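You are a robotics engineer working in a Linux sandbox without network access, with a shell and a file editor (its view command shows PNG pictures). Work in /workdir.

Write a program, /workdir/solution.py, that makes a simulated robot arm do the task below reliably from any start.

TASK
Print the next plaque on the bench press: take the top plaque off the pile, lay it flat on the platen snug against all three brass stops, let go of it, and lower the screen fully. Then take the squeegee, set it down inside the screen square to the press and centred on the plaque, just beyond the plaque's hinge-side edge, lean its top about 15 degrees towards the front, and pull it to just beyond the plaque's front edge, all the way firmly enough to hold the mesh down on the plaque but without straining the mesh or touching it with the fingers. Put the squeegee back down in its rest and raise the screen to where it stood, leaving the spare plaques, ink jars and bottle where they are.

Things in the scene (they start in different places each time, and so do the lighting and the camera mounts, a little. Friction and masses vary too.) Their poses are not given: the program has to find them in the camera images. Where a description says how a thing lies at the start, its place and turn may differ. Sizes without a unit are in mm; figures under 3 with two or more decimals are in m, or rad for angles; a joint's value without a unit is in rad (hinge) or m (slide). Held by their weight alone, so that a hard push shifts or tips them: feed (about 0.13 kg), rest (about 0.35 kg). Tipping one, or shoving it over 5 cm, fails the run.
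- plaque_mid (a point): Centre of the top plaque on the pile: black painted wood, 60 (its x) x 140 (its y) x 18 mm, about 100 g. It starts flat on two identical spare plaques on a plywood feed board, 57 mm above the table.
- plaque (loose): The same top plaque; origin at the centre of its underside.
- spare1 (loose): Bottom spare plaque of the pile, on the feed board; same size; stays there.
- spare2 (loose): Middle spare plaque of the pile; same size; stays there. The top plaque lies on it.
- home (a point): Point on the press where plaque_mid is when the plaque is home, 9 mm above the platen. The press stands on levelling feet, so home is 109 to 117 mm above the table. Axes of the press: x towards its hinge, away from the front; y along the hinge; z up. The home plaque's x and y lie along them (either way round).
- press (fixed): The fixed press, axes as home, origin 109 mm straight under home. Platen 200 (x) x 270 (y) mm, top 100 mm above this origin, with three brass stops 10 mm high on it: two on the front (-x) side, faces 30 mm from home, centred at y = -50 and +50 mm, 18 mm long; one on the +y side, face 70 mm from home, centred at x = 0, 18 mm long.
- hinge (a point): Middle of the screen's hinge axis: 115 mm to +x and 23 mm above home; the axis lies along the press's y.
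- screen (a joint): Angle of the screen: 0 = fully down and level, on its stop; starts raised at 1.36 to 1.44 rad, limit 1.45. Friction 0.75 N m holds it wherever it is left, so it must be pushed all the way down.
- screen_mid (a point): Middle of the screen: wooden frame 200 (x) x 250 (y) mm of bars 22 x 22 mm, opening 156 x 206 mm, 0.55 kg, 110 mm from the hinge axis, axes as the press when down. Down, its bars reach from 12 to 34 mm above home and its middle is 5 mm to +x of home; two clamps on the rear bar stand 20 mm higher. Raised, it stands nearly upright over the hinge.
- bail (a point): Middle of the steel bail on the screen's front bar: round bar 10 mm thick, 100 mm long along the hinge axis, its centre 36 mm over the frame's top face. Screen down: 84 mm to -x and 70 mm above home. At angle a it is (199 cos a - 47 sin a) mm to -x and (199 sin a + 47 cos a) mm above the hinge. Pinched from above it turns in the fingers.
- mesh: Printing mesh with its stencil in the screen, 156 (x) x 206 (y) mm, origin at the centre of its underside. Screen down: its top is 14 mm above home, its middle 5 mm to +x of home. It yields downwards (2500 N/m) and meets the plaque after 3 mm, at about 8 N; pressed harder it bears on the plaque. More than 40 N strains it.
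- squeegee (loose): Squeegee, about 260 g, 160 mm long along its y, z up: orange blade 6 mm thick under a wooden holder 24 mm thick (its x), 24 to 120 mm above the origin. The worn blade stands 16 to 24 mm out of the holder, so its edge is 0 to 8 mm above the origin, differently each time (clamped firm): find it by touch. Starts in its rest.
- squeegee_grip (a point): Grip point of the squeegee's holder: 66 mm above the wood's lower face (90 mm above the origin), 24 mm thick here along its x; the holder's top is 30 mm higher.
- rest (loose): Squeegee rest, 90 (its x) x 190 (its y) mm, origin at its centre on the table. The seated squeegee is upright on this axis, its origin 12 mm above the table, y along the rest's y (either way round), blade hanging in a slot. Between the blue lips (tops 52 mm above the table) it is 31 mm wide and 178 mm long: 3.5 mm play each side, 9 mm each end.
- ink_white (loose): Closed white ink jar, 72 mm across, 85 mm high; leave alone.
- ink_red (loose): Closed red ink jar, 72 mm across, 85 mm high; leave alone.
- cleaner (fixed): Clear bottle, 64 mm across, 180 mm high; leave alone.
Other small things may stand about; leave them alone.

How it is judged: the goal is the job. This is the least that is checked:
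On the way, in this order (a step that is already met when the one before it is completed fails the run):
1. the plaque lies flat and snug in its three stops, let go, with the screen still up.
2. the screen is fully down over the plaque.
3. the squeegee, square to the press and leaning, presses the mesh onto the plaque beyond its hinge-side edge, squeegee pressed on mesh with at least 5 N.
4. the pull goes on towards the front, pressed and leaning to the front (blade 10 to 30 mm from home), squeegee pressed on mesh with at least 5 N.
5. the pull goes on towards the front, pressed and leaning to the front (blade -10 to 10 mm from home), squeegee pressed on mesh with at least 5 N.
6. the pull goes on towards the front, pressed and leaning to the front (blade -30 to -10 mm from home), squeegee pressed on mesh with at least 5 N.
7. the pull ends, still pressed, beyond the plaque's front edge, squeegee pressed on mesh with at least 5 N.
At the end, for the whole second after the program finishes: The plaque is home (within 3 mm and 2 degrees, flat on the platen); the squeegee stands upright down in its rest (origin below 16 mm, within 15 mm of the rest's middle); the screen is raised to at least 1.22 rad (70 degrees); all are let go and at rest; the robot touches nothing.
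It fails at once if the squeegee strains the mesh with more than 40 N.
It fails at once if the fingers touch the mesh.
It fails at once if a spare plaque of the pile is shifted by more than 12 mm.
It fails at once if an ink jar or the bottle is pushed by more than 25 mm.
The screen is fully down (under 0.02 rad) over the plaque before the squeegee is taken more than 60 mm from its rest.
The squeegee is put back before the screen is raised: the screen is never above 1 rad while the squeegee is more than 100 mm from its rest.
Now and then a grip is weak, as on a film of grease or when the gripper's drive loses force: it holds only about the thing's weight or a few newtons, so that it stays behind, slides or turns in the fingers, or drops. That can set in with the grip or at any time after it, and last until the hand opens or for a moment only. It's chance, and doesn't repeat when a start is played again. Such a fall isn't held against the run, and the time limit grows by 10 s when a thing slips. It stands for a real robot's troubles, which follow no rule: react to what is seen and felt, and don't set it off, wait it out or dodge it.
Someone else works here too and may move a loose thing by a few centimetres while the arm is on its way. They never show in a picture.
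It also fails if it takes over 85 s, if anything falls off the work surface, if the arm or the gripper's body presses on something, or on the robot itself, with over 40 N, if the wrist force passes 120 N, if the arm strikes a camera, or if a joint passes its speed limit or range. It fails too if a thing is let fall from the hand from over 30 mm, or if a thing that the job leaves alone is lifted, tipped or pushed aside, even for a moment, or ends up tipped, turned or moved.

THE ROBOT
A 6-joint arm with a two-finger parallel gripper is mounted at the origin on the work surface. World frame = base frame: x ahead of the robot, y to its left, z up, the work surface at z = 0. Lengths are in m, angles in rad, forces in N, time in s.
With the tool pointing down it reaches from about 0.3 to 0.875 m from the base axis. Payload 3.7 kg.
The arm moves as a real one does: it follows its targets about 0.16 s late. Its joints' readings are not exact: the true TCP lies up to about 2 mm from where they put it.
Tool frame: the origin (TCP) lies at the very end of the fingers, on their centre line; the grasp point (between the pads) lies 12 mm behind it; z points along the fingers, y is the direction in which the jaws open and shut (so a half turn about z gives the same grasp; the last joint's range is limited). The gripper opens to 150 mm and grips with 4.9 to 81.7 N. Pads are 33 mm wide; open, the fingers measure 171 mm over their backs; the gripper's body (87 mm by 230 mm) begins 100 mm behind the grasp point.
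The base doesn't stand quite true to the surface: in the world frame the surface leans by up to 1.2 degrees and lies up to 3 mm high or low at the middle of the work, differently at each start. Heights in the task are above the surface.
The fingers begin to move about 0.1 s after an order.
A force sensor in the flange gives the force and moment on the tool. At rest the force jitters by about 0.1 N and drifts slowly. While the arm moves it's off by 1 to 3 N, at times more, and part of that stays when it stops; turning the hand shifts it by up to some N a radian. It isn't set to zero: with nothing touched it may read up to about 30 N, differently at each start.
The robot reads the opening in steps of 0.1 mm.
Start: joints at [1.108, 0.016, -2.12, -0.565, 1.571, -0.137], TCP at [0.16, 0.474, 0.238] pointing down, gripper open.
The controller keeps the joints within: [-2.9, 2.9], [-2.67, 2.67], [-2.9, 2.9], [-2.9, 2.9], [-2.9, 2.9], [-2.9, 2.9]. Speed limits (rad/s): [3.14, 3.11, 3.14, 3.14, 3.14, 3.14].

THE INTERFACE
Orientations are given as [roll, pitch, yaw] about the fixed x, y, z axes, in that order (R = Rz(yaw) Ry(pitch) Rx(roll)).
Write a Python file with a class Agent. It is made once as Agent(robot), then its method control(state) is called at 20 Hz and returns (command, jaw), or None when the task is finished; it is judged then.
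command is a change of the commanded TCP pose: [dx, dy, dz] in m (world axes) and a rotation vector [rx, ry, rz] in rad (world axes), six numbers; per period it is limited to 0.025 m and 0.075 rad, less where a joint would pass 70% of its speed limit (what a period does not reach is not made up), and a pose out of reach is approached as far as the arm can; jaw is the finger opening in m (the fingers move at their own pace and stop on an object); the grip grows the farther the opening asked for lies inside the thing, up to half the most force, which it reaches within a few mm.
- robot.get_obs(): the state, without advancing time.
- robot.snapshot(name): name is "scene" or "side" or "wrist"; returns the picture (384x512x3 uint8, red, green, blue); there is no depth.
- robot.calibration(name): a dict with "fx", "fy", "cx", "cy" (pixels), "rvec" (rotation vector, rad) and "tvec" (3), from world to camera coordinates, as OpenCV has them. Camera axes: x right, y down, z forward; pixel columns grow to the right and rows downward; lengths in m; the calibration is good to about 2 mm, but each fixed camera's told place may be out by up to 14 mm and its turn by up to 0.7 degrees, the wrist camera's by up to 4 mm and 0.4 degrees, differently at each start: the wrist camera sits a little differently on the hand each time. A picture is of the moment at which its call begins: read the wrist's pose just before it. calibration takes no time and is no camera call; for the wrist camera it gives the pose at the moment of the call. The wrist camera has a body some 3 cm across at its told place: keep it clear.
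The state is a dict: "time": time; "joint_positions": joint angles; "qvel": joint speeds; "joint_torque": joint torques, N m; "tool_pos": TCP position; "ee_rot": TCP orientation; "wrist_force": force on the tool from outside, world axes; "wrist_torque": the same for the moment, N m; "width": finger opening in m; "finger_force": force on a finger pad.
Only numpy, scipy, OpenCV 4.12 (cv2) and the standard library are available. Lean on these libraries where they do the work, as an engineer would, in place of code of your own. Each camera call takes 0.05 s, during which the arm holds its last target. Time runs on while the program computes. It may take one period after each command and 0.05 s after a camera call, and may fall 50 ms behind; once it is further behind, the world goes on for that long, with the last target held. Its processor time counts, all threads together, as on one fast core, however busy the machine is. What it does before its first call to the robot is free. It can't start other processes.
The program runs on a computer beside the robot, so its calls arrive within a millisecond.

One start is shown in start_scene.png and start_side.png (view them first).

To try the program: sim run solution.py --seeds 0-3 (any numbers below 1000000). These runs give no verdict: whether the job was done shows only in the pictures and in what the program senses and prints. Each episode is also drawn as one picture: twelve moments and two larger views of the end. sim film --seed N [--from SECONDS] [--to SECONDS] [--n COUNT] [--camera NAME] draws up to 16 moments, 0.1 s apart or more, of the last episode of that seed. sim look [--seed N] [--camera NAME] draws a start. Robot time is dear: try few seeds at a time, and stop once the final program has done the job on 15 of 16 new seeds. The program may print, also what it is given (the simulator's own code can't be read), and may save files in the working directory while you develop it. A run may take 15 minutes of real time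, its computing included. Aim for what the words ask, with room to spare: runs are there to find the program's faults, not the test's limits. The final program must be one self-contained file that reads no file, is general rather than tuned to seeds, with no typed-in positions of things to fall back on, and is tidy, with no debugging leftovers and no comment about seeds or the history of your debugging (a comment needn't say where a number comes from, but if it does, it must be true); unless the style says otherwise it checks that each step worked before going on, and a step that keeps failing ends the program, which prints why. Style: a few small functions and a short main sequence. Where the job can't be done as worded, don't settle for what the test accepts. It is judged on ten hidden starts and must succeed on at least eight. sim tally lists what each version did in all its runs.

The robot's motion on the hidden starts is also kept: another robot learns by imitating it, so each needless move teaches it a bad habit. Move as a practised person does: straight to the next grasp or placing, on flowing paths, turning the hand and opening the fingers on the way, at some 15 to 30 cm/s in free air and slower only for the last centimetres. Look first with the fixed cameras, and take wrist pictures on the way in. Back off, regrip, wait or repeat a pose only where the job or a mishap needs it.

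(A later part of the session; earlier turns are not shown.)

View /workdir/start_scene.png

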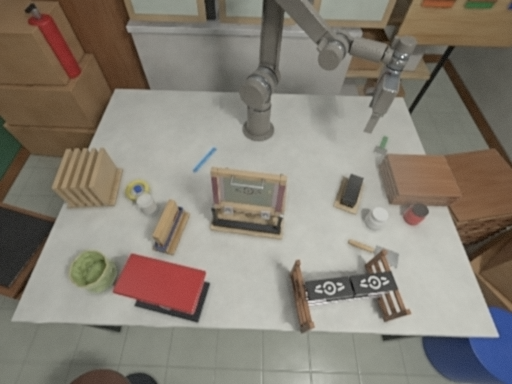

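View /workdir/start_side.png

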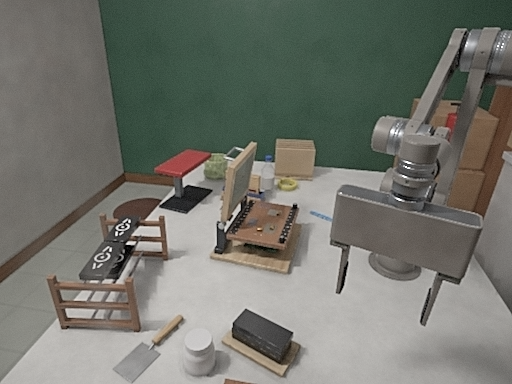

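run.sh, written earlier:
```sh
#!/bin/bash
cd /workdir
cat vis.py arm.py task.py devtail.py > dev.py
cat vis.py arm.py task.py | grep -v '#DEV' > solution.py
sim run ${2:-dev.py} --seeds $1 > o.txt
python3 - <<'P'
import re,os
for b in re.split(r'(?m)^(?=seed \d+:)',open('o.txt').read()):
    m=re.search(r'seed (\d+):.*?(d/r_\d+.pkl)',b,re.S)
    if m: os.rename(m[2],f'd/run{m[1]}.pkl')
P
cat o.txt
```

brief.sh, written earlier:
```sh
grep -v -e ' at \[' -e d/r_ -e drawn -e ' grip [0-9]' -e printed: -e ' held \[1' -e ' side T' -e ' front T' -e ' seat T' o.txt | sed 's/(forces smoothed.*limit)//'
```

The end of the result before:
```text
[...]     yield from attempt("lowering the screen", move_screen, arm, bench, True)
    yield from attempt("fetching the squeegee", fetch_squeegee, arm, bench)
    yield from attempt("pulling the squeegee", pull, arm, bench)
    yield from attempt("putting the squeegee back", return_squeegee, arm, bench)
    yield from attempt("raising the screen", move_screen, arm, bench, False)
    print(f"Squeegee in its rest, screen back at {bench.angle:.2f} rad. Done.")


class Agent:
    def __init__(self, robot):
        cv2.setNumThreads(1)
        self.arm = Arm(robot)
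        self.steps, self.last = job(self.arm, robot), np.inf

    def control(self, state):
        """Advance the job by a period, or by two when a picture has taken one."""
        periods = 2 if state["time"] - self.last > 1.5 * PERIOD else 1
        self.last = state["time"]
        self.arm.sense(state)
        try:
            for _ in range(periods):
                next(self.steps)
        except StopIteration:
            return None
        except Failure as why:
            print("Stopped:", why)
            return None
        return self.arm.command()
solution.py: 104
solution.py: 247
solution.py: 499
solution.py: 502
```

```bash
cd /workdir; cat run.sh brief.sh; cat arm.py; cat -n task.py
```

```bash
cd /workdir; cat -n vis.py; cat devtail.py; sim tally
```

```text
#!/bin/bash
cd /workdir
cat vis.py arm.py task.py devtail.py > dev.py
cat vis.py arm.py task.py | grep -v '#DEV' > solution.py
sim run ${2:-dev.py} --seeds $1 > o.txt
python3 - <<'P'
import re,os
for b in re.split(r'(?m)^(?=seed \d+:)',open('o.txt').read()):
    m=re.search(r'seed (\d+):.*?(d/r_\d+.pkl)',b,re.S)
    if m: os.rename(m[2],f'd/run{m[1]}.pkl')
P
cat o.txt
grep -v -e ' at \[' -e d/r_ -e drawn -e ' grip [0-9]' -e printed: -e ' held \[1' -e ' side T' -e ' front T' -e ' seat T' o.txt | sed 's/(forces smoothed.*limit)//'


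# ---------------------------------------------------------------- moving and feeling

PERIOD = .05
DOWN = np.array([0., 0., -1.])
TIP_OFFSET = 2.8  # the fingertips' place in the frame of HAND_EDGES, measured by touch


class Arm:
    """The hand follows a moving average of a goal, so successive moves blend into one path.
    Methods that take time are generators which yield once per period."""

    def __init__(self, robot):
        self.robot, self.jaw, self.trim = robot, 150., np.zeros(6)
        self.forces, self.held, self.mount = deque(maxlen=8), None, None
        self.sense(robot.get_obs())
        self.sent, self.unloaded = self.hand, self.forces[-1]
        self.hold(self.hand)
        self.wanted = self.trail.copy()

    def calibrate(self):
        """Find how the wrist camera sits on the hand from the outline of the open fingers."""
        view = View(self.robot.calibration("wrist"), self.robot.snapshot("wrist"))
        told = view.camera @ self.hand
        agree, found = fit(view, inv(view.camera), moved(told, HAND_EDGES), (5, 5, 5, .007, .007, .007), (16, 6, 2, 2))
        check(agree > .6, "cannot see the fingers in the wrist picture")
        self.mount = view.camera @ found @ told @ pose(z=TIP_OFFSET)

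    def sense(self, state):
        self.time, self.width, self.squeeze = state["time"], 1000 * state["width"], state["finger_force"]
        self.hand = pose(*1000 * np.asarray(state["tool_pos"]), *state["ee_rot"]) @ pose(roll=np.pi)
        self.forces.append(np.array(state["wrist_force"]))

    def view(self):
        """A wrist picture with the hand itself left out."""
        self.sense(self.robot.get_obs())
        view = View(self.robot.calibration("wrist"), self.robot.snapshot("wrist"), self.mount @ inv(self.hand))
        view.hide(self.hand, (0, -115, 151), (43.5, 115, 170))
        for s in (-1, 1):
            view.hide(self.hand, (-18, s * (self.width / 2 - 1), -3), (18, s * (self.width / 2 + 13), 112))
            view.hide(self.hand, (-18, s * (self.width / 2 - 1), 107), (18, s * (self.width / 2 + 70), 140))
        return view

    def command(self):
        """The step from the last commanded pose towards the wanted one."""
        target = pose(*self.wanted[-1] + self.trim)
        shift = (target - self.sent)[:3, 3]
        turn = Rotation.from_matrix(target[:3, :3] @ self.sent[:3, :3].T).as_rotvec()
        scale = 1 / max(1, norm(shift) / 20, norm(turn) / .074)
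        sent = pose(*self.sent[:3, 3] + scale * shift)
        sent[:3, :3] = Rotation.from_rotvec(scale * turn).as_matrix() @ self.sent[:3, :3]
        self.sent = sent
        return scale * np.r_[shift / 1000, turn], self.jaw / 1000

    def hold(self, T):
        self.goal, self.trail = T, deque([coords(T)] * 6, maxlen=6)

    def step(self, goal, free=False):
        """One period. In slow free motion the trim learns the arm's sag."""
        if self.held and abs(self.width - self.held) > 4:
            self.held = None
            raise Mishap("the grip was lost")
        check(not free or norm(self.forces[-1] - self.unloaded) < 50, "the hand ran into something")
        lately = self.wanted[-1] - self.wanted[0]
        if free and norm(lately[:3]) < 26 and norm(lately[3:]) < .02:
            expected = np.average(self.wanted, axis=0, weights=(16, 16, 22, 26, 18, 2))
            self.trim += .17 * (expected - coords(self.hand))
        self.goal = goal
        self.trail.append(coords(goal))
        self.wanted.append(np.mean(self.trail, axis=0))
        yield

    def wait(self, periods, free=False):
        for _ in range(periods):
            yield from self.step(self.goal, free)

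    def advance(self, target, speed, free):
        """One period towards target; True once the goal is there."""
        here = coords(self.goal)
        way = coords(target) - here
        periods = max(norm(way[:3]) / speed, norm(way[3:]) / 1.15) / PERIOD
        yield from self.step(pose(*here + way / max(periods, 1)), free)
        return periods <= 1

    def go(self, target, speed=260, look=None, free=True):
        """Move to a pose, or to the pose a function returns while look() gets wrist pictures."""
        for n in count(1):
            if (yield from self.advance(target() if callable(target) else target, speed, free)):
                return
            if look and n % 6 == 0:
                look(self.view())

    def earlier_force(self):
        return np.mean(list(self.forces)[:4], axis=0)

    def resistance(self, direction):
        """How much the force against a direction has just grown."""
        return (self.earlier_force() - self.forces[-1]) @ direction

    def feel(self, target, direction, early, late, speed=100, limit=4.):
        """Move to target, creeping from early mm before it to late mm past it. True if something resists."""
        for distance, pace, linger in (-early - 12, speed, 1), (-early, 45, 1), (late, 15, 7):
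            aim = pose(*distance * direction) @ target
            while linger and (aim - self.goal)[:3, 3] @ direction > -.01:
                linger -= yield from self.advance(aim, pace, False)
                slow = norm((self.wanted[-1] - self.wanted[0])[:3]) < 12
                if self.resistance(direction) > (limit if slow else 2 * limit):
                    self.hold(pose(*direction * ((self.hand - aim)[:3, 3] @ direction)) @ aim)
                    return True
        return False

    def sight(self, look, name):
        """Take wrist pictures until look() accepts one."""
        for _ in range(4):
            if look(self.view()):
                return
            yield from self.wait(3, True)
        raise Failure(f"cannot see {name}")

    def reach(self, grasp, clearance, look, name):
        """Come down on the pose that grasp() returns, following it in wrist pictures to the clearance."""
        yield from self.go(lambda: above(grasp(), clearance), 170, look)
        for _ in range(6):
            yield from self.wait(3, True)
            yield from self.sight(look, name)
            off = coords(grasp()) - coords(self.goal)
            yield from self.go(above(grasp(), clearance - 3), 150)
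            if norm(off[:2]) < 4 and abs(off[5]) < .05:
                break
        else:
            raise Failure(f"{name} does not keep still")
        yield from self.descend(grasp())

    def descend(self, target):
        """The last centimetres to a grasp; backs off if the fingers land on something."""
        linger = 6
        while linger:
            linger -= yield from self.advance(target, 65, True)
            if self.resistance(DOWN) > 8:
                self.hold(above(self.hand, 8))
                raise Mishap("the fingers came down on something")

    def grip(self, size):
        """Close on a thing of the given size. From then on step() notices if it is lost."""
        self.jaw, before = max(size - 12, 0), np.inf
        for n in range(24):
            yield from self.wait(1)
            if n > 3 and before - self.width < .3:
                break
            before = self.width
        self.held = size
        log('grip', self.width, self.squeeze) #DEV
        check(self.squeeze > 15, "the grip is weak", Mishap)

    def release(self, opening):
        self.jaw, self.held, before = opening, None, self.width
        for _ in range(12):
            yield from self.wait(1)
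            if self.width > min(before + 5, opening - 1):
                break
     1	
     2	
     3	# ---------------------------------------------------------------- keeping track of the bench
     4	
     5	QUARTER = np.pi / 2
     6	TILT = np.radians(17)   # of the hand with the plaque: keeps the wrist camera clear of the raised screen
     7	LEAN = np.radians(14.5)
     8	STROKE = 37             # the blade runs from this far behind home to as far in front
     9	PRESSURE = 18           # N on the mesh
    10	GRIP_HEIGHT = 84        # fingertips above the squeegee's origin
    11	SQUEEGEE_GRASP = pose(z=12 + GRIP_HEIGHT, yaw=-QUARTER)
    12	
    13	
    14	def screen_pose(angle):
    15	    """The screen in the press's frame, origin on the hinge."""
    16	    return pose(115, 0, 23, pitch=angle)
    17	
    18	
    19	class Bench:
    20	    """Where things are: first from the fixed cameras, then from wrist pictures."""
    21	
    22	    def __init__(self, robot):
    23	        fixed = [View(robot.calibration(name), robot.snapshot(name)) for name in ("scene", "side")]
    24	        self.press, self.plaque, rest, self.bottle = survey(*fixed)
    25	        self.pile, self.on_pile = self.plaque, True
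    26	        self.rest = self.rest_at_pick = self.squeegee = facing(rest, QUARTER)
    27	        self.angle, self.raised = 1.4, None
    28	        self.squeegee_grasp, self.grain = SQUEEGEE_GRASP, {}
    29	        self.turn = QUARTER * np.sign(self.on_press(rest)[1])   # of the hand over the screen: camera towards the rest
    30	
    31	    def on_press(self, T):
    32	        return coords(inv(self.press) @ T)
    33	
    34	    def see_press(self, view):
    35	        rough = search([(view, RULER_PATCHES)], self.press, 60, 4, range(-8, 9, 2))[1]
    36	        agree, found = best(fit(view, rough @ pose(y=tick), PLATEN_EDGES, (20, 20, 5, .012, .012, .2), (11, 4, 2))
    37	                            for tick in (-23, 0, 23))
    38	        log('press', agree, coords(found)) #DEV
    39	        if agree > .6:
    40	            self.press, self.press_fit = found, agree
    41	        return agree > .6
    42	
    43	    def see_plaque(self, view):
    44	        """Follow the plaque on the pile, which may have been moved, or where it has come to lie."""
    45	        guesses = [self.plaque]
    46	        if self.on_pile:
    47	            guesses.append(search([(view, PILE_PATCHES)], self.plaque, 92, 4, range(-32, 33, 4))[1])
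    48	        agree, found = best(fit_plaque(view, T, .02 if self.flat_on_platen() else 5) for T in guesses)
    49	        log('plaque', agree, coords(found)) #DEV
    50	        if agree > .5 and abs(found - self.plaque)[2, 3] < 16:
    51	            self.plaque = found
    52	            self.pile = found if self.on_pile else self.pile
    53	        return self.plaque is found
    54	
    55	    def flat_on_platen(self):
    56	        return abs(self.on_press(self.plaque)[2] - 9) < 2
    57	
    58	    def find_plaque(self, view, near):
    59	        """Look for a slipped plaque on the pile, on the table, on the platen and on its stops."""
    60	        self.see_press(view)
    61	        pile, here = self.on_press(self.pile)[:3], self.on_press(near)[:2]
    62	        fits = []
    63	        for place, radius, keep_off, spreads in ((pile, 50, [], [20]),
    64	                                                 ((*here, pile[2] - 48), 160, [(self.pile, 55), (self.press, 150)], [20]),
    65	                                                 ((0, 0, 9), 70, [], [.02]),
    66	                                                 ((0, 0, 17), 90, [], [4, .08])):
    67	            guess = search([(view, PLAQUE_PATCHES)], self.press @ pose(*place), radius, 5, range(0, 180, 6), keep_off)[1]
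    68	            agree, found = fit_plaque(view, guess, *spreads)
    69	            log('find', agree, self.on_press(found)) #DEV
    70	            if abs(self.on_press(found)[2] - place[2]) < 9:
    71	                fits.append((agree - .08 * (len(spreads) > 1), found))
    72	        check(fits and best(fits)[0] > .38, "the plaque slipped and cannot be found where it could be gripped")
    73	        self.plaque, self.on_pile = best(fits)[1], False
    74	
    75	    def see_squeegee(self, view):
    76	        """Find the rest, and where along its slot the squeegee stands."""
    77	        x, y, _, _, _, yaw = self.on_press(self.rest)
    78	        guess = self.press @ pose(x, y, self.on_press(self.pile)[2] - 66, yaw=yaw)
    79	        score, guess = search([(view, REST_PATCHES + HOLDER_PATCHES)], guess, 92, 4, range(-32, 33, 4))
    80	        agree, found = fit(view, guess, REST_EDGES + HOLDER_SIDES, (20, 20, 1, .001, .001, .2))
    81	        top = sample(view.maps["wood"], view.project(found, np.mgrid[-6:7:6, -60:61:20, 132:133].T[0])).mean()
    82	        if score > .8 and agree > .2 and top > .8:
    83	            self.rest = self.rest_at_pick = found
    84	            self.squeegee = fit(view, found, HOLDER_ENDS, (.1, 4, .1, .001, .001, .001))[1]
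    85	        log('squeegee', score, agree, float(top), coords(found), (inv(found) @ self.squeegee)[1, 3]) #DEV
    86	        return self.rest is found
    87	
    88	    def see_rest(self, view):
    89	        """Follow the empty rest if it has been moved; otherwise its pose at the pick is the better one."""
    90	        guess = search([(view, REST_PATCHES)], self.rest, 80, 4, range(-24, 25, 4))[1]
    91	        agree, found = fit(view, guess, REST_EDGES, (20, 20, .5, .001, .001, .2))
    92	        log('rest', agree, coords(inv(self.rest_at_pick) @ found)) #DEV
    93	        if agree > .55:
    94	            x, y, _, _, _, yaw = np.abs(coords(inv(self.rest_at_pick) @ found))
    95	            self.rest = found if x + 80 * yaw > 6 or y > 15 else self.rest_at_pick
    96	
    97	    def note_grip(self, view, hand):
    98	        self.squeegee_grasp = SQUEEGEE_GRASP
    99	        self.grain = {x: grain(view, hand, x, [120 - GRIP_HEIGHT])[:, 0] for x in (0, 58)}
   100	
   101	    def see_slip(self, view, hand):
   102	        """Measure how the squeegee has slid and turned since it was gripped; True if that has changed.
   103	        Only for use over the rest: elsewhere the grain is lit differently."""
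   104	        slides = np.arange(-35, 20, .5)
   105	        match = np.array([g @ grain(view, hand, x, 120 - GRIP_HEIGHT + slides) for x, g in self.grain.items()])
   106	        middle, end = slides[match.argmax(1)]
   107	        turned = np.arctan2(end - middle, 58) if abs(end - middle) > 3 else 0
   108	        grasp = SQUEEGEE_GRASP @ pose(z=18 - middle, pitch=turned) @ pose(z=-18)
   109	        blade_shift = norm((inv(grasp) - inv(self.squeegee_grasp))[:3, 3])
   110	        log('held', match.max(1), middle, end) #DEV
   111	        if match.max(1).min() > .7 and abs(end - middle) < 15 and blade_shift > 4:
   112	            self.squeegee_grasp = grasp
   113	        return self.squeegee_grasp is grasp
   114	
   115	    def see_screen(self, views, low, high):
< truncated lines 290-351 >
...)
   178	    height = bench.on_press(arm.goal @ inv(grasp))[2] - 9 + 1.3 if landed else 0
   179	    log('down', landed, bench.on_press(arm.hand @ inv(grasp) @ pose(z=-9))) #DEV
   180	    arm.hold(at(5, height))
   181	    yield from arm.wait(4)
   182	    arm.forces.extend([arm.forces[-1]] * 8)
   183	    # In a weak grip the stops are not felt, as the plaque slides in the fingers; it is checked by sight afterwards.
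   184	    stopped = yield from arm.feel(at(0, height), -back, 5, 4, limit=3)
   185	    log('front', stopped, bench.on_press(arm.hand @ inv(grasp) @ pose(z=-9))) #DEV
   186	    yield from arm.release(146)
   187	    yield from arm.go(at(0, min(height, 0)), 60, free=False)
   188	
   189	
   190	def push_plaque(arm, bench):
   191	    """Push the plaque along the front stops to the side stop with one finger."""
   192	    along = bench.press[:3, 1]
   193	    # Rolling about the pushing fingertip lifts the other finger over the side stop;
   194	    # a slight turn keeps the plaque's leading end against its front stop.
   195	    yield from arm.go(arm.goal @ pose(y=-73, roll=.07, yaw=.012) @ pose(y=73), free=False)
   196	    yield from arm.wait(2)
   197	    r = yield from arm.feel(pose(*18 * along) @ arm.goal, along, 4, 5, 45, limit=3)
   198	    log('side', r, bench.on_press(arm.hand), arm.width) #DEV
   199	    arm.jaw = 150
   200	    yield from arm.go(pose(*-2 * along) @ arm.goal, 15, free=False)
   201	
   202	
   203	def load_plaque(arm, bench):
   204	    try:
   205	        grasp = yield from take_plaque(arm, bench)
   206	        yield from lay_plaque(arm, bench, grasp)
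   207	    except Mishap:
   208	        yield from arm.release(150)
   209	        yield from arm.go(above(arm.goal, 120 - bench.on_press(arm.goal)[2]), free=False)
   210	        yield from arm.wait(7)
   211	        bench.find_plaque(arm.view(), arm.hand)
   212	        raise
   213	    yield from push_plaque(arm, bench)
   214	    yield from arm.go(above(arm.goal, 20), 120, free=False)
   215	    yield from arm.go(bench.press @ pose(-10, 0, 120, pitch=-TILT), 180)
   216	    view, before = arm.view(), bench.press
   217	    bench.see_press(view)
   218	    bench.plaque, bench.on_pile = bench.press @ pose(z=9), False
   219	    check(bench.see_plaque(view), "cannot see the plaque on the platen")
   220	    x, y, _, _, _, yaw = np.abs(bench.on_press(bench.plaque))
   221	    log('HOME', bench.on_press(bench.plaque)) #DEV
   222	    check(np.hypot(x, y) < 2 and yaw < .02, "the plaque is not snug in its stops", Mishap)
   223	    print(f"Plaque home within {np.hypot(x, y):.1f} mm and {np.degrees(yaw):.1f} degrees.")
   224	    bench.press = partway(before, bench.press, .5, .5, .5)
   225	
   226	
   227	# ---------------------------------------------------------------- the screen
   228	
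   229	def at_bail(bench, angle, tip=0.):
   230	    """The hand pinching the bail from above."""
   231	    return bench.press @ screen_pose(angle) @ pose(-199, 0, 47, pitch=tip - angle) @ pose(z=-16, yaw=bench.turn)
   232	
   233	
   234	def rise_to_bail(arm, bench):
   235	    """Come up from the platen and over the raised screen, measuring its angle on the way."""
   236	    arm.jaw, views = 32, []
   237	    yield from arm.go(bench.press @ pose(-10, 0, 160, pitch=-TILT, yaw=.12 * bench.turn))
   238	    yield from arm.go(bench.press @ pose(25, 0, 270, yaw=.6 * bench.turn))
   239	    yield from arm.go(above(at_bail(bench, bench.angle), 55), look=views.append)
   240	    check(bench.see_screen(views + [arm.view()], 1.34, 1.455) > 2, "cannot see the raised screen")
   241	    bench.raised = min(bench.angle, 1.425)
   242	
   243	
   244	def pinch_bail(arm, bench):
   245	    arm.jaw = 32
   246	    yield from arm.go(above(at_bail(bench, bench.angle), 55))
   247	    yield from arm.go(above(at_bail(bench, bench.angle), 35), 130)
   248	    yield from arm.descend(at_bail(bench, bench.angle))
   249	    log('at', coords(inv(at_bail(bench, bench.angle)) @ arm.hand)) #DEV
   250	    yield from arm.grip(10)
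   251	
   252	
   253	def swing(arm, bench, target):
   254	    """Take the bail along its arc, yielding to any force along the radius. Early on the way up
   255	    the bail would roll on a pad and wedge, so there the hand tips along with the screen."""
   256	    zero = arm.earlier_force()
   257	    angles, stride = np.linspace(bench.angle, target, int(abs(target - bench.angle) / .04) + 2, retstep=True)
   258	    tips = np.interp(angles, (.15, .6, 1.35), (0, .4, 0)) * (stride > 0)
   259	    for angle, tip in zip(angles, np.maximum(tips - tips[0], 0)):
   260	        radial = (arm.hand - bench.press @ pose(115, 0, 7))[:3, 3] / 205
   261	        arm.trim[:3] += (.013 * (arm.forces[-1] - zero) @ radial + 3.5 * max(stride, 0)) * radial
   262	        yield from arm.step(at_bail(bench, angle, tip))
   263	
   264	
   265	def move_screen(arm, bench, down):
   266	    """Lower the screen until its stop is felt, or raise it to where it stood."""
   267	    try:
   268	        yield from pinch_bail(arm, bench)
   269	        yield from swing(arm, bench, min(bench.angle, .1) if down else bench.raised + .02)
   270	        if down:
   271	            way = bench.press[:3, :3] @ (-.26, 0, -.966)
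   272	            shut = yield from arm.feel(at_bail(bench, 0), way, 3, 16)
   273	            check(shut, "the screen's stop was not felt", Mishap)
   274	            arm.hold(above(arm.goal, 2))
   275	            log('shut', bench.on_press(arm.hand)) #DEV
   276	        else:
   277	            yield from arm.wait(7)
   278	        bench.angle, trouble = 0 if down else bench.raised, None
   279	    except Mishap as why:
   280	        arm.hold(arm.hand)
   281	        x, _, z = bench.on_press(arm.hand)[:3]
   282	        bench.angle, trouble = np.arctan2(z - 23, 115 - x) - np.arctan2(47, 199), why
   283	    yield from arm.release(32)
   284	    yield from arm.go(above(arm.goal, 45), 200, free=False)
   285	    if trouble:
   286	        # Seen from straight above, a low screen's angle hardly shows.
   287	        yield from arm.go(pose(-55 * np.cos(bench.angle), 0, 55) @ at_bail(bench, bench.angle))
   288	    if trouble or not down:
   289	        yield from arm.wait(7)
   290	        bench.see_screen([arm.view()], bench.angle - .2, bench.angle + .15)
   291	    check(not trouble, trouble, Mishap)
   292	    check(down or bench.angle > bench.raised - .06, "the screen is not up", Mishap)
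   293	
   294	
   295	# ---------------------------------------------------------------- the squeegee
   296	
   297	def at_mesh(bench, x, back=0., lean=LEAN, z=14):
   298	    """The hand that puts a half-worn blade at x on the mesh, or holds it back along its own height."""
   299	    return bench.press @ pose(x, 0, z, pitch=-lean) @ pose(z=back - 16, yaw=bench.turn + QUARTER) @ bench.squeegee_grasp
   300	
   301	
   302	def seat_squeegee(arm, bench):
   303	    """Lower the squeegee into the rest below it by touch and let go."""
   304	    seat = bench.rest @ bench.squeegee_grasp
   305	    r = yield from arm.feel(seat, -bench.press[:3, 2], 4, 8, 80)
   306	    log('seat', r, coords(inv(seat) @ arm.hand)) #DEV
   307	    if (arm.hand - seat)[2, 3] > 11:
   308	        yield from arm.go(above(seat, 70), 120, free=False)
   309	        raise Mishap("the squeegee caught on the rest's lips")
   310	    yield from arm.release(50)
   311	
   312	
   313	def fetch_squeegee(arm, bench):
   314	    """Lift the squeegee out of its rest and carry it over the screen."""
   315	    arm.jaw = 50
   316	    yield from arm.go(above(bench.rest @ SQUEEGEE_GRASP, 125))
   317	    try:
   318	        yield from arm.reach(lambda: bench.squeegee @ SQUEEGEE_GRASP, 50, bench.see_squeegee, "the squeegee")
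   319	        yield from arm.grip(24)
   320	        bench.note_grip(arm.view(), arm.hand)
   321	        yield from arm.go(above(arm.goal, 75), 150, free=False)
   322	        if bench.see_slip(arm.view(), arm.hand):
   323	            yield from seat_squeegee(arm, bench)
   324	            raise Mishap("the squeegee slid in the fingers")
   325	        over = at_mesh(bench, STROKE, z=90)
   326	        yield from arm.go(partway(arm.goal, over, .25, 1, .35))
   327	        yield from arm.go(over)
   328	    except Mishap:
   329	        yield from arm.release(50)
   330	        raise
   331	
   332	
   333	def regrip(arm, bench, x):
   334	    """Stand the squeegee upright on the mesh at x and take a fresh grip on it."""
   335	    blade = bench.press @ pose(x, 0, 14)
   336	    lean = np.arcsin(-bench.press[:3, 0] @ arm.goal[:3, 2])
   337	    yield from arm.go(above(blade @ pose(pitch=lean) @ inv(blade) @ arm.goal, 2), 100, free=False)
   338	    yield from arm.wait(4)
   339	    yield from arm.release(33)
   340	    bench.squeegee_grasp = SQUEEGEE_GRASP
   341	    yield from arm.go(at_mesh(bench, x, -1, 0), 80)
   342	    yield from arm.wait(5, True)
   343	    yield from arm.grip(24)
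   344	    yield from arm.go(above(arm.goal, 12), 100, free=False)
   345	
   346	
   347	def pull(arm, bench):
   348	    """Find the mesh by touch and pull the blade to the front under a steady force."""
   349	    def blade_x():
   350	        x, _, z = bench.on_press(arm.hand)[:3]
   351	        axis = arm.hand[:3, 2] @ bench.press[:3, :3]
   352	        return x - (z - 11) * axis[0] / axis[2]
   353	
   354	    def height():
   355	        return (arm.hand - at_mesh(bench, STROKE))[2, 3]
   356	
   357	    def force():
   358	        return (arm.forces[-1] - zero) @ bench.press[:3, 2]
   359	
   360	    def press_at(x):
   361	        """One period: hold the force, and make up for the arm's flexing along the stroke."""
   362	        shift = x - track[-1] + .2 * (np.mean(track[-7:]) - blade_x())
   363	        track.append(x)
   364	        arm.hold(pose(*bench.press[:3, :3] @ (shift, 0, .05 * (force() - PRESSURE))) @ arm.goal)
   365	        trace.append((blade_x(), force(), bench.on_press(arm.hand)[2])) #DEV
   366	        yield from arm.wait(1)
   367	
   368	    check(arm.held, "the squeegee has dropped")
   369	    yield from arm.go(at_mesh(bench, STROKE, 38), 160)
   370	    yield from arm.feel(at_mesh(bench, STROKE, 3), -arm.goal[:3, 2], 0, 0, 75, limit=3)
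   371	    if height() > 14:
   372	        yield from regrip(arm, bench, STROKE)
   373	        raise Mishap("the squeegee has slid down in the fingers")
   374	    zero, track = arm.earlier_force(), [STROKE]
   375	    trace = [] #DEV
   376	    while force() < PRESSURE - 3 and height() > -16:
   377	        yield from press_at(STROKE)
   378	    n0 = len(trace) - 1; log('touch', coords(inv(at_mesh(bench, STROKE)) @ arm.hand)) #DEV
   379	    speeds = np.r_[np.linspace(0, 1, 6), np.ones(18), np.linspace(1, 0, 6), np.zeros(4)]
   380	    start, forces = blade_x(), []
   381	    for x in STROKE - 2 * STROKE * np.cumsum(speeds) / speeds.sum():
   382	        if force() < 9:
   383	            log('weak', np.array(trace).T) #DEV
   384	            yield from regrip(arm, bench, blade_x())
   385	            raise Mishap("the squeegee gave way in the fingers")
   386	        forces.append(force())
   387	        yield from press_at(x)
   388	    print(f"Pulled from {start:.0f} to {blade_x():.0f} mm at {min(forces):.0f} to {max(forces):.0f} N.")
   389	    t = np.array(trace[n0:]); log('PULL x', t[0, 0], t[:, 0].max(), blade_x(), 'F', t[:, 1].min(), t[:, 1].max(), 'dz', t[-1, 2] - t[0, 2]) #DEV
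   390	
   391	
   392	def return_squeegee(arm, bench):
   393	    def look(view):
   394	        view.hide(arm.hand @ inv(bench.squeegee_grasp), (-14, -82, 12), (14, 82, 134))
   395	        bench.see_rest(view)
   396	        return view
   397	
   398	    def over(height):
   399	        return above(bench.rest @ bench.squeegee_grasp, height)
   400	
   401	    try:
   402	        if abs(bench.on_press(arm.goal)[1]) < 50:
   403	            yield from arm.go(above(arm.goal, 8), 80, free=False)
   404	            yield from arm.go(at_mesh(bench, -10, z=90), 200, free=False)
   405	            yield from arm.go(partway(arm.goal, over(80), .8, 0, .7))
   406	        look(arm.view())
   407	        yield from arm.go(lambda: over(80), look=look)
   408	        yield from arm.go(lambda: over(52), 70)
   409	        bench.see_slip(look(arm.view()), arm.hand)
   410	        yield from arm.go(over(48), 80)
   411	        yield from seat_squeegee(arm, bench)
   412	    except Mishap:
   413	        if arm.held:
   414	            raise
   415	        print("The squeegee slipped out on its way back.")
   416	        yield from arm.release(50)
   417	    yield from arm.go(above(arm.goal, 60), 200, free=False)
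   418	    yield from arm.go(above(bench.rest @ SQUEEGEE_GRASP, 120), 220)
   419	    check(bench.see_squeegee(arm.view()), "the squeegee is not standing in its rest")
   420	
   421	
   422	# ---------------------------------------------------------------- the job
   423	
   424	def attempt(name, step, *args):
   425	    """Run a step, and again after a mishap."""
   426	    for _ in range(3):
   427	        try:
   428	            return (yield from step(*args))
   429	        except Mishap as why:
   430	            log('MISHAP') #DEV
   431	            print(f"{name}: {why}")
   432	        except Failure as why:
   433	            raise Failure(f"{name}: {why}")
   434	    raise Failure(f"{name} keeps failing")
   435	
   436	
   437	def job(arm, robot):
   438	    arm.calibrate()
   439	    bench = Bench(robot)
   440	    yield from attempt("loading the plaque", load_plaque, arm, bench)
   441	    yield from rise_to_bail(arm, bench)
   442	    yield from attempt("lowering the screen", move_screen, arm, bench, True)
   443	    yield from attempt("fetching the squeegee", fetch_squeegee, arm, bench)
   444	    yield from attempt("pulling the squeegee", pull, arm, bench)
   445	    yield from attempt("putting the squeegee back", return_squeegee, arm, bench)
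   446	    yield from attempt("raising the screen", move_screen, arm, bench, False)
   447	    print(f"Squeegee in its rest, screen back at {bench.angle:.2f} rad. Done.")
   448	
   449	
   450	class Agent:
   451	    def __init__(self, robot):
   452	        cv2.setNumThreads(1)
   453	        self.arm = Arm(robot)
   454	        self.steps, self.last = job(self.arm, robot), np.inf
   455	
   456	    def control(self, state):
   457	        """Advance the job by a period, or by two when a picture has taken one."""
   458	        periods = 2 if state["time"] - self.last > 1.5 * PERIOD else 1
   459	        self.last = state["time"]
   460	        self.arm.sense(state)
   461	        try:
   462	            for _ in range(periods):
   463	                next(self.steps)
   464	        except StopIteration:
   465	            return None
   466	        except Failure as why:
   467	            print("Stopped:", why)
   468	            return None
   469	        return self.arm.command()
```

```text
     1	"""Screen-print one plaque: load it, lower the screen, pull the squeegee, put it back, raise the screen.
     2	
     3	Poses are 4x4 matrices with lengths in mm. The hand frame is the tool frame turned half about
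     4	its x: z runs from the fingertips towards the wrist, y along the jaws, x towards the camera.
     5	"""
     6	from collections import deque
     7	from itertools import count
     8	
     9	import cv2
    10	import numpy as np
    11	from scipy.optimize import least_squares
    12	from scipy.spatial.transform import Rotation
    13	
    14	inv, norm = np.linalg.inv, np.linalg.norm
    15	
    16	
    17	class Failure(Exception):
    18	    """A step that cannot be completed."""
    19	
    20	
    21	class Mishap(Failure):
    22	    """A failure that is worth another try."""
    23	
    24	
    25	def check(ok, why, kind=Failure):
    26	    if not ok:
    27	        raise kind(why)
    28	
    29	
    30	def pose(x=0., y=0., z=0., roll=0., pitch=0., yaw=0.):
    31	    T = np.eye(4)
    32	    T[:3, :3] = Rotation.from_euler("xyz", [roll, pitch, yaw]).as_matrix()
    33	    T[:3, 3] = x, y, z
    34	    return T
    35	
    36	
    37	def coords(T):
    38	    return np.r_[T[:3, 3], Rotation.from_matrix(T[:3, :3]).as_euler("xyz")]
    39	
    40	
    41	def above(T, height):
    42	    return pose(z=height) @ T
    43	
    44	
    45	def facing(T, yaw):
    46	    """T or its half turn, whichever is nearer the yaw."""
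    47	    return T if np.cos(coords(T)[5] - yaw) > 0 else T @ pose(yaw=np.pi)
    48	
    49	
    50	def partway(A, B, across, up, turned):
    51	    """A pose between A and B, with the given shares of the way done."""
    52	    return pose(*coords(A) + (coords(B) - coords(A)) * [across, across, up, turned, turned, turned])
    53	
    54	
    55	def apply(T, points):
    56	    return np.asarray(points, float) @ T[:3, :3].T + T[:3, 3]
    57	
    58	
    59	# ---------------------------------------------------------------- what the things look like
    60	
    61	def outline(channel, sign, z, hx, hy, x=0, y=0):
    62	    """Edges (channel, sign, start, end) of a level rectangle; sign +1 if the channel is higher inside."""
    63	    c = [(x - hx, y - hy, z), (x + hx, y - hy, z), (x + hx, y + hy, z), (x - hx, y + hy, z)]
    64	    return [(channel, sign, c[i - 1], c[i]) for i in range(4)]
    65	
    66	
    67	def mirrored(edges):
    68	    """The edges together with their mirror images in y."""
    69	    return edges + [(ch, s, (b[0], -b[1], b[2]), (a[0], -a[1], a[2])) for ch, s, a, b in edges]
    70	
    71	
    72	def moved(T, edges):
    73	    return [(ch, s, apply(T, a), apply(T, b)) for ch, s, a, b in edges]
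    74	
    75	
    76	def patch(colour, weight, z, size_x, size_y, x=0, y=0):
    77	    """A level rectangle where a colour speaks for (or, with a negative weight, against) a pose."""
    78	    return colour, weight, z, size_x, size_y, x, y
    79	
    80	
    81	# Origins: the plaque's top face, home for the press, the table for the rest and the bottle.
    82	PLAQUE_PATCHES = [patch("dark", 2, 0, 60, 140), patch("dark", -2, 0, 90, 170)]
    83	PILE_PATCHES = [patch("dark", 1.5, 0, 60, 140), patch("dark", .5, -45, 60, 140), patch("dark", -1.5, -25, 120, 200),
    84	                patch("wood", 1.5, -54, 100, 170), patch("wood", -1, -54, 140, 210), patch("wood", -.5, 0, 60, 140)]
    85	REST_PATCHES = [patch("blue", 1, 46, 44, 190), patch("blue", -1, 46, 100, 250),
    86	                patch("dark", 1, 46, 44, 190), patch("dark", -1.5, 46, 100, 250),
    87	                patch("grey", -1.5, 10, 90, 190), patch("grey", 1.5, 10, 150, 250)]
    88	HOLDER_PATCHES = [patch("wood", 1, 125, 24, 160), patch("wood", .5, 90, 24, 160), patch("wood", -1, 125, 80, 220)]
    89	PLATEN_PATCHES = [patch("wood", .7, -9, 140, 266), patch("wood", -.5, -9, 260, 340), patch("dark", -1, -9, 140, 266),
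    90	                  patch("dark", .5, -9, 24, 250, -83), patch("dark", .5, -9, 24, 250, 83)]
    91	RULER_PATCHES = [patch("grey", -.5, -9, 190, 266), patch("dark", -.5, -9, 140, 266)] + \
    92	                [p for x in (-83, 83) for p in (patch("ticks", 5, -9, 24, 240, x), patch("wood", -.5, -9, 24, 250, x))]
    93	RAISED_PATCHES = [patch("wood", 1, 219, 30, 250, 81), patch("wood", -.7, 219, 70, 320, 81),
    94	                  patch("wood", .5, 44, 30, 250, 112), patch("wood", -1.5, 140, 50, 190, 100),
    95	                  patch("dark", 1.5, -75, 40, 280, 125), patch("dark", -1, -75, 100, 350, 125)] + \
    96	                 [p for s in (-1, 1) for p in (patch("wood", .4, 140, 50, 15, 100, s * 117),
    97	                                               patch("dark", .4, 140, 50, 15, 100, s * 95))]
    98	BOTTLE_PATCHES = [patch("blue", 2, 172, 30, 30), patch("blue", -5, 172, 70, 70)]
    99	
   100	PLAQUE_EDGES = outline("light", -1, 0, 29.4, 69.4)
   101	PLAQUE_ROUGH_EDGES = outline("unblack", -1, 0, 29.4, 69.4)
   102	PLATEN_EDGES = [e for x in (-83, 83) for e in outline("light", -1, -9, 12, 125, x)] + \
   103	               outline("warm", 1, -9, 70, 133)[1::2] + \
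   104	               [e for x in (-83, 83) for y in range(-115, 116, 23) for e in outline("light", 1, -9, 10, 1.2, x, y)[1::2]]
   105	# Lines along the hinge in the screen's frame: (cue, weight, x, z, half length) on the front bar and the bail.
   106	SCREEN_LINES = [("edge", 1, -210, -11, 124), ("edge", .5, -210, 11, 124), ("edge", .5, -188, 11, 124),
   107	                ("edge", .5, -199, 42.5, 44), ("edge", .5, -199, 51.5, 44), ("wood", -1, -199, 47, 44)] + \
   108	               [(cue, w, -210, z, 100) for z in (-7, 0, 7) for cue, w in (("edge", -.3), ("wood", .4))]
   109	REST_EDGES = outline("warm", 1, 10, 45, 95) + outline("warm", -1, 52, 21.5, 95)
   110	HOLDER_SIDES = outline("light", 1, 132, 12, 80)[::2]
   111	HOLDER_ENDS = outline("warm", 1, 132, 10, 80)[1::2]
   112	HAND_EDGES = mirrored([("light", -1, (-13, 76.2, 1), (13, 76.2, 1)),
   113	                       ("light", -1, (14.8, 79, 1), (14.8, 83, 1)),
   114	                       ("light", -1, (14.55, 85.35, 6), (14.55, 87.4, 80)),
   115	                       ("light", -1, (-16.85, 76.6, 60), (-16.85, 76.6, 6))]) + \
   116	             [("light", -1, (43.5, -30, 154.2), (43.5, 12, 154.2))]
   117	
   118	
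   119	# ---------------------------------------------------------------- seeing
   120	
   121	class View:
   122	    """A picture with its camera, as maps that depend little on the lighting."""
   123	
   124	    def __init__(self, calibration, picture, camera=None):
   125	        c = calibration
   126	        self.K = np.array([[c["fx"], 0, c["cx"]], [0, c["fy"], c["cy"]], [0, 0, 1]])
   127	        self.camera = told_camera(c) if camera is None else camera
   128	        self.free = np.ones(picture.shape[:2], np.float32)
   129	        rgb = cv2.GaussianBlur(picture.astype(np.float32), (0, 0), .7)
   130	        some = sample(rgb, self.project(pose(), np.mgrid[100:850:15, -550:550:15, :1].T[0])).reshape(-1, 3)
   131	        some = np.vstack([some[np.ptp(some, axis=1) < .2 * some.max(1)], rgb.mean((0, 1))])
   132	        table = some[some[:, 1] >= np.median(some[:, 1])].mean(0)
   133	        r, g, b = cv2.split(rgb / table + .06)
   134	        warm = (r - b) / (r + b)
   135	        wood = np.clip((warm - .04) / .07, 0, 1) * np.clip((g - b) / .03, 0, 1)
   136	        blue = np.clip((-warm - .02) / .1, 0, 1)
   137	        dark = np.clip((.75 - g) / .25, 0, 1) * (1 - wood) * (1 - blue)
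   138	        light = np.sqrt(r + g)
   139	        ticks = np.clip((cv2.morphologyEx(light, cv2.MORPH_TOPHAT, np.ones((5, 5))) - .05) / .08, 0, 1) * (1 - wood)
   140	        self.maps = dict(light=light, warm=warm, unblack=np.minimum(light + 3 * warm, 1.5), ticks=ticks,
   141	                         wood=wood, blue=blue, dark=dark, grey=1 - wood - blue - dark)
   142	
   143	    def project(self, T, points):
   144	        p = apply(self.camera @ T, points) @ self.K.T
   145	        return p[..., :2] / np.maximum(p[..., 2:], 1)
   146	
   147	    def hide(self, T, low, high):
   148	        """Leave out what a box covers."""
   149	        corners = np.stack(np.meshgrid(*zip(low, high)), -1).reshape(-1, 3)
   150	        cv2.fillConvexPoly(self.free, cv2.convexHull(self.project(T, corners).astype(np.int32)), 0)
   151	
   152	
   153	def told_camera(calibration):
   154	    T = pose(*1000 * np.ravel(calibration["tvec"]))
   155	    T[:3, :3] = Rotation.from_rotvec(np.ravel(calibration["rvec"])).as_matrix()
   156	    return T
   157	
   158	
   159	def sample(image, pixels):
   160	    return cv2.remap(image, pixels.astype(np.float32), None, cv2.INTER_LINEAR)
   161	
   162	
   163	def search(looks, centre, radius, step, turns, keep_off=()):
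   164	    """Best (score, pose) within a radius of centre and outside the (pose, radius) circles of keep_off.
   165	    looks are pairs of view and colour patches; the first sets the place, others may disagree a little."""
   166	    n = (radius + 180) // step
   167	    grid = np.arange(-n, n + 1) * step
   168	    maps = [{p[0]: view.maps[p[0]] * view.free for p in patches} for view, patches in looks]
   169	    peaks = []
   170	    for turn in np.radians(turns):
   171	        T = centre @ pose(yaw=turn)
   172	        score = -99. * (np.hypot(grid, grid[:, None]) > radius)
   173	        for other, distance in keep_off:
   174	            x, y = (inv(T) @ other)[:2, 3]
   175	            score -= 99 * (np.hypot(grid - x, grid[:, None] - y) < distance)
   176	        for (view, patches), colours in zip(looks, maps):
   177	            P, part = view.K @ (view.camera @ T)[:3], 0
   178	            for colour, weight, z, size_x, size_y, x, y in patches:
   179	                H = P @ [[step, 0, x - n * step], [0, step, y - n * step], [0, 0, z], [0, 0, 1]]
   180	                flat = cv2.warpPerspective(colours[colour], H, score.shape,
   181	                                           flags=cv2.INTER_LINEAR | cv2.WARP_INVERSE_MAP)
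   182	                part += weight * cv2.blur(flat, (size_x // step | 1, size_y // step | 1))
   183	            slack = 1 if view is looks[0][0] else 40 // step | 1
   184	            score += cv2.dilate(part, np.ones((slack, slack)))
   185	        _, top, _, (i, j) = cv2.minMaxLoc(score)
   186	        peaks.append((top, T @ pose(grid[i], grid[j])))
   187	    return best(peaks)
   188	
   189	
   190	def match_edges(view, T, edges, reach):
   191	    """Points on the model's edges, the pixels where they are seen, the normals there, and the number in view."""
   192	    counts = [int(np.clip(norm(np.subtract(b, a)) / 6, 2, 16)) for _, _, a, b in edges]
   193	    channel, sign, a, b = (np.repeat(column, counts, axis=0) for column in zip(*edges))
   194	    points = a + (b - a) * np.concatenate([(np.arange(n) + .5) / n for n in counts])[:, None]
   195	    pixels = view.project(T, points)
   196	    along = view.project(T, points + .01 * (b - a)) - pixels
   197	    normal = along[:, ::-1] * [1, -1] / (norm(along, axis=1, keepdims=True) + 1e-9)
   198	    steps = np.arange(-reach - 2, reach + 3)
   199	    lines = pixels[:, None] + steps[:, None] * normal[:, None]
   200	    profile = sum((channel == name)[:, None] * sample(view.maps[name], lines) for name in set(channel))
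   201	    slope = np.gradient(profile, axis=1) * sign[:, None]
   202	    k = 2 + np.argmax((slope * np.exp(-.5 * (steps / reach) ** 2))[:, 2:-2], axis=1)
   203	    before, peak, after = (slope[np.arange(len(k)), k + d] for d in (-1, 0, 1))
   204	    shift = steps[k] + .5 * (after - before) / np.maximum(2 * peak - before - after, 1e-6)
   205	    visible = sample(view.free, lines).min(1) > .5
   206	    good = visible & (peak > .015) & (peak >= np.maximum(before, after))
   207	    return points[good], (pixels + shift[:, None] * normal)[good], normal[good], visible.sum()
   208	
   209	
   210	def fit(view, guess, edges, spread, reaches=(8, 4, 2)):
   211	    """Refine a pose on the edges in view; spread is how far each coordinate may be out.
   212	    Returns the share of the edges that agree, and the pose."""
   213	    x, spread = np.zeros(6), np.array(spread, float)
   214	
   215	    def misses(x):
   216	        return ((view.project(guess @ pose(*x * spread), points) - seen) * normals).sum(1)
   217	
   218	    for reach in reaches:
   219	        points, seen, normals, visible = match_edges(view, guess @ pose(*x * spread), edges, reach)
   220	        # The prior is split into many small terms so that the robust loss never discounts it.
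   221	        x = least_squares(lambda x: np.r_[np.tile(x / 10, 100), misses(x)], x,
   222	                          loss="cauchy", f_scale=reach / 3, max_nfev=6).x
   223	    return (np.abs(misses(x)) < 1.2).sum() / max(visible, 25), guess @ pose(*x * spread)
   224	
   225	
   226	def fit_plaque(view, guess, height_spread, tilt_spread=.001):
   227	    """Colour tells the plaque from its shadow; brightness then gives the sharper edges."""
   228	    spread = (20, 20, height_spread, tilt_spread, tilt_spread, .2)
   229	    by_colour, rough = fit(view, guess, PLAQUE_ROUGH_EDGES, spread, (8, 4))
   230	    by_light, found = fit(view, rough, PLAQUE_EDGES, spread, (2, 2))
   231	    return (by_colour + by_light) / 2, found
   232	
   233	
   234	def best(fits):
   235	    return max(fits, key=lambda found: found[0])
   236	
   237	
   238	def screen_scores(view, poses):
   239	    """How well the screen's front bar and bail fit the picture at each of the poses."""
   240	    scores = 0
   241	    for cue, weight, x, z, half in SCREEN_LINES:
   242	        line = np.linspace((x, -half, z, 1), (x, half, z, 1), 30)
   243	        pixels = view.project(pose(), (line @ poses.transpose(0, 2, 1))[..., :3])
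   244	        if cue == "edge":
   245	            across = (pixels[:, -1:] - pixels[:, :1])[..., ::-1] * [1, -1]
   246	            across *= 1.5 / norm(across, axis=2, keepdims=True)
   247	            value = np.minimum(sum(gain * np.abs(sample(view.maps[m], pixels + across) - sample(view.maps[m], pixels - across))
   248	                                   for m, gain in (("light", 5), ("warm", 10))), 1)
   249	        else:
   250	            value = sample(view.maps[cue], pixels)
   251	        free = sample(view.free, pixels)
   252	        scores += weight * ((value * free).sum(1) + 1) / (free.sum(1) + 2)
   253	    return scores
   254	
   255	
   256	def grain(view, hand, x, heights):
   257	    """The wood grain across the top of the held squeegee near x, for each height it might be at in the hand."""
   258	    grid = np.meshgrid(np.linspace(x - 14, x + 14, 20), np.linspace(-10.5, 10.5, 42), heights, indexing="ij")
   259	    profiles = sample(view.maps["light"], view.project(hand, np.stack(grid, -1)).reshape(20, -1, 2))
   260	    slopes = np.diff(profiles.mean(0).reshape(42, -1), axis=0)
   261	    slopes -= slopes.mean(0)
   262	    return slopes / (norm(slopes, axis=0) + 1e-6)
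   263	
   264	
   265	def survey(scene, side):
   266	    """Rough poses of press, top plaque, rest and bottle from the fixed cameras."""
   267	    def find(name, least, looks, height, turns, *keep_off):
   268	        rough = search(looks, pose(200, 0, height), 620, 10, turns, [(pose(), 340), *keep_off])[1]
   269	        score, found = search(looks, rough, 20, 4, range(-8, 9, 2))
   270	        check(score > least, f"cannot see the {name}")
   271	        return found
   272	
   273	    press = find("press", 1.5, [(scene, RAISED_PATCHES), (side, PLATEN_PATCHES)], 113, range(-40, 41, 8))
   274	    plaque = find("pile", .6, [(scene, PILE_PATCHES)], 66, range(0, 180, 15), (press, 190))
   275	    rest = find("squeegee", 1.4, [(v, REST_PATCHES + HOLDER_PATCHES) for v in (scene, side)], 0,
   276	                range(0, 180, 15), (press, 190))
   277	    return press, plaque, rest, search([(scene, BOTTLE_PATCHES)], pose(300), 700, 6, [0])[1]


import pickle, time as _t
np.set_printoptions(precision=2, suppress=True, linewidth=190)
_L = dict(log=[], snaps=[], fits=[], views=[]); _now=[0]
def log(*a):
    print('%.2f' % _now[0], *[(x * [1, 1, 1, 57.3, 57.3, 57.3] if i == next(k for k,y in enumerate(a) if isinstance(y,np.ndarray)) and x.shape==(6,) else x) if isinstance(x, np.ndarray) else ('%.3f' % x if isinstance(x, float) else x) for i, x in enumerate(a)])
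_vi = View.__init__
def _v(self, c, p, cam=None):
    _vi(self, c, p, cam); self.id = len(_L['snaps']); _L['snaps'].append((_now[0], c, p, self.camera)); _L['views'].append(self)
View.__init__ = _v
_fit = fit
def fit(views, guess, edges, *a):
    r = _fit(views, guess, edges, *a); _L['fits'].append((views.id, guess, edges, r)); return r
_A = Agent
class Agent(_A):
    def control(s, st):
        _now[0] = st['time']; c = None
        try:
            c = super().control(st); a = s.arm
            _L['log'].append(np.r_[st['time'], coords(a.sent), st['tool_pos']*1000, coords(a.hand)[3:], st['wrist_force'], st['wrist_torque'], a.jaw, a.width, a.squeeze, a.trim, st['joint_positions']])
        finally:
            if c is None or np.linalg.norm(st["wrist_force"]-_L["log"][0][13:16])>70:
                _L['free'] = [v.free > 0 for v in _L['views']]; _L['mount'] = s.arm.mount
                f = 'd/r_%d.pkl' % int(_L['snaps'][1][1]['tvec'][2] * 1e7); pickle.dump({k:v for k,v in _L.items() if k!='views'}, open(f, 'wb')); print(f)
        return c
versions 1-8: 41 runs
version 9, dev.py: 3 runs, on seeds 2-4; peak wrist force 125 N, highest fall 0 mm, largest shift of a thing to be left alone 0 mm
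version 10, dev.py: 3 runs, on seeds 3-5; peak wrist force 123 N, highest fall 0 mm, largest shift of a thing to be left alone 0 mm
version 11, dev.py: 1 runs, on seeds 5; peak wrist force 42 N, highest fall 1 mm, largest shift of a thing to be left alone 0 mm
version 12, dev.py: 3 runs, on seeds 5-7; peak wrist force 98 N, highest fall 0 mm, largest shift of a thing to be left alone 0 mm
version 13, x1.py: 2 runs, on seeds 10-11; peak wrist force 98 N, highest fall 0 mm, largest shift of a thing to be left alone 0 mm
version 14, x1.py: 2 runs, on seeds 10-11; peak wrist force 61 N, highest fall 0 mm, largest shift of a thing to be left alone 0 mm
version 15, dev.py: 5 runs, on seeds 8-12; peak wrist force 84 N, highest fall 0 mm, largest shift of a thing to be left alone 0 mm
version 16, x1.py: 2 runs, on seeds 10-11; peak wrist force 72 N, highest fall 0 mm, largest shift of a thing to be left alone 0 mm
version 17, dev.py: 7 runs, on seeds 11,13-18; peak wrist force 43 N, highest fall 0 mm, largest shift of a thing to be left alone 0 mm
version 18, x2.py: 4 runs, on seeds 19-22; peak wrist force 98 N, highest fall 98 mm, largest shift of a thing to be left alone 9 mm
version 19, x2.py: 4 runs, on seeds 19-22; peak wrist force 26 N, highest fall 110 mm, largest shift of a thing to be left alone 0 mm
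version 20, x3.py: 3 runs, on seeds 23-25; peak wrist force 45 N, highest fall 0 mm, largest shift of a thing to be left alone 0 mm
The program as it stands hasn't run.
```

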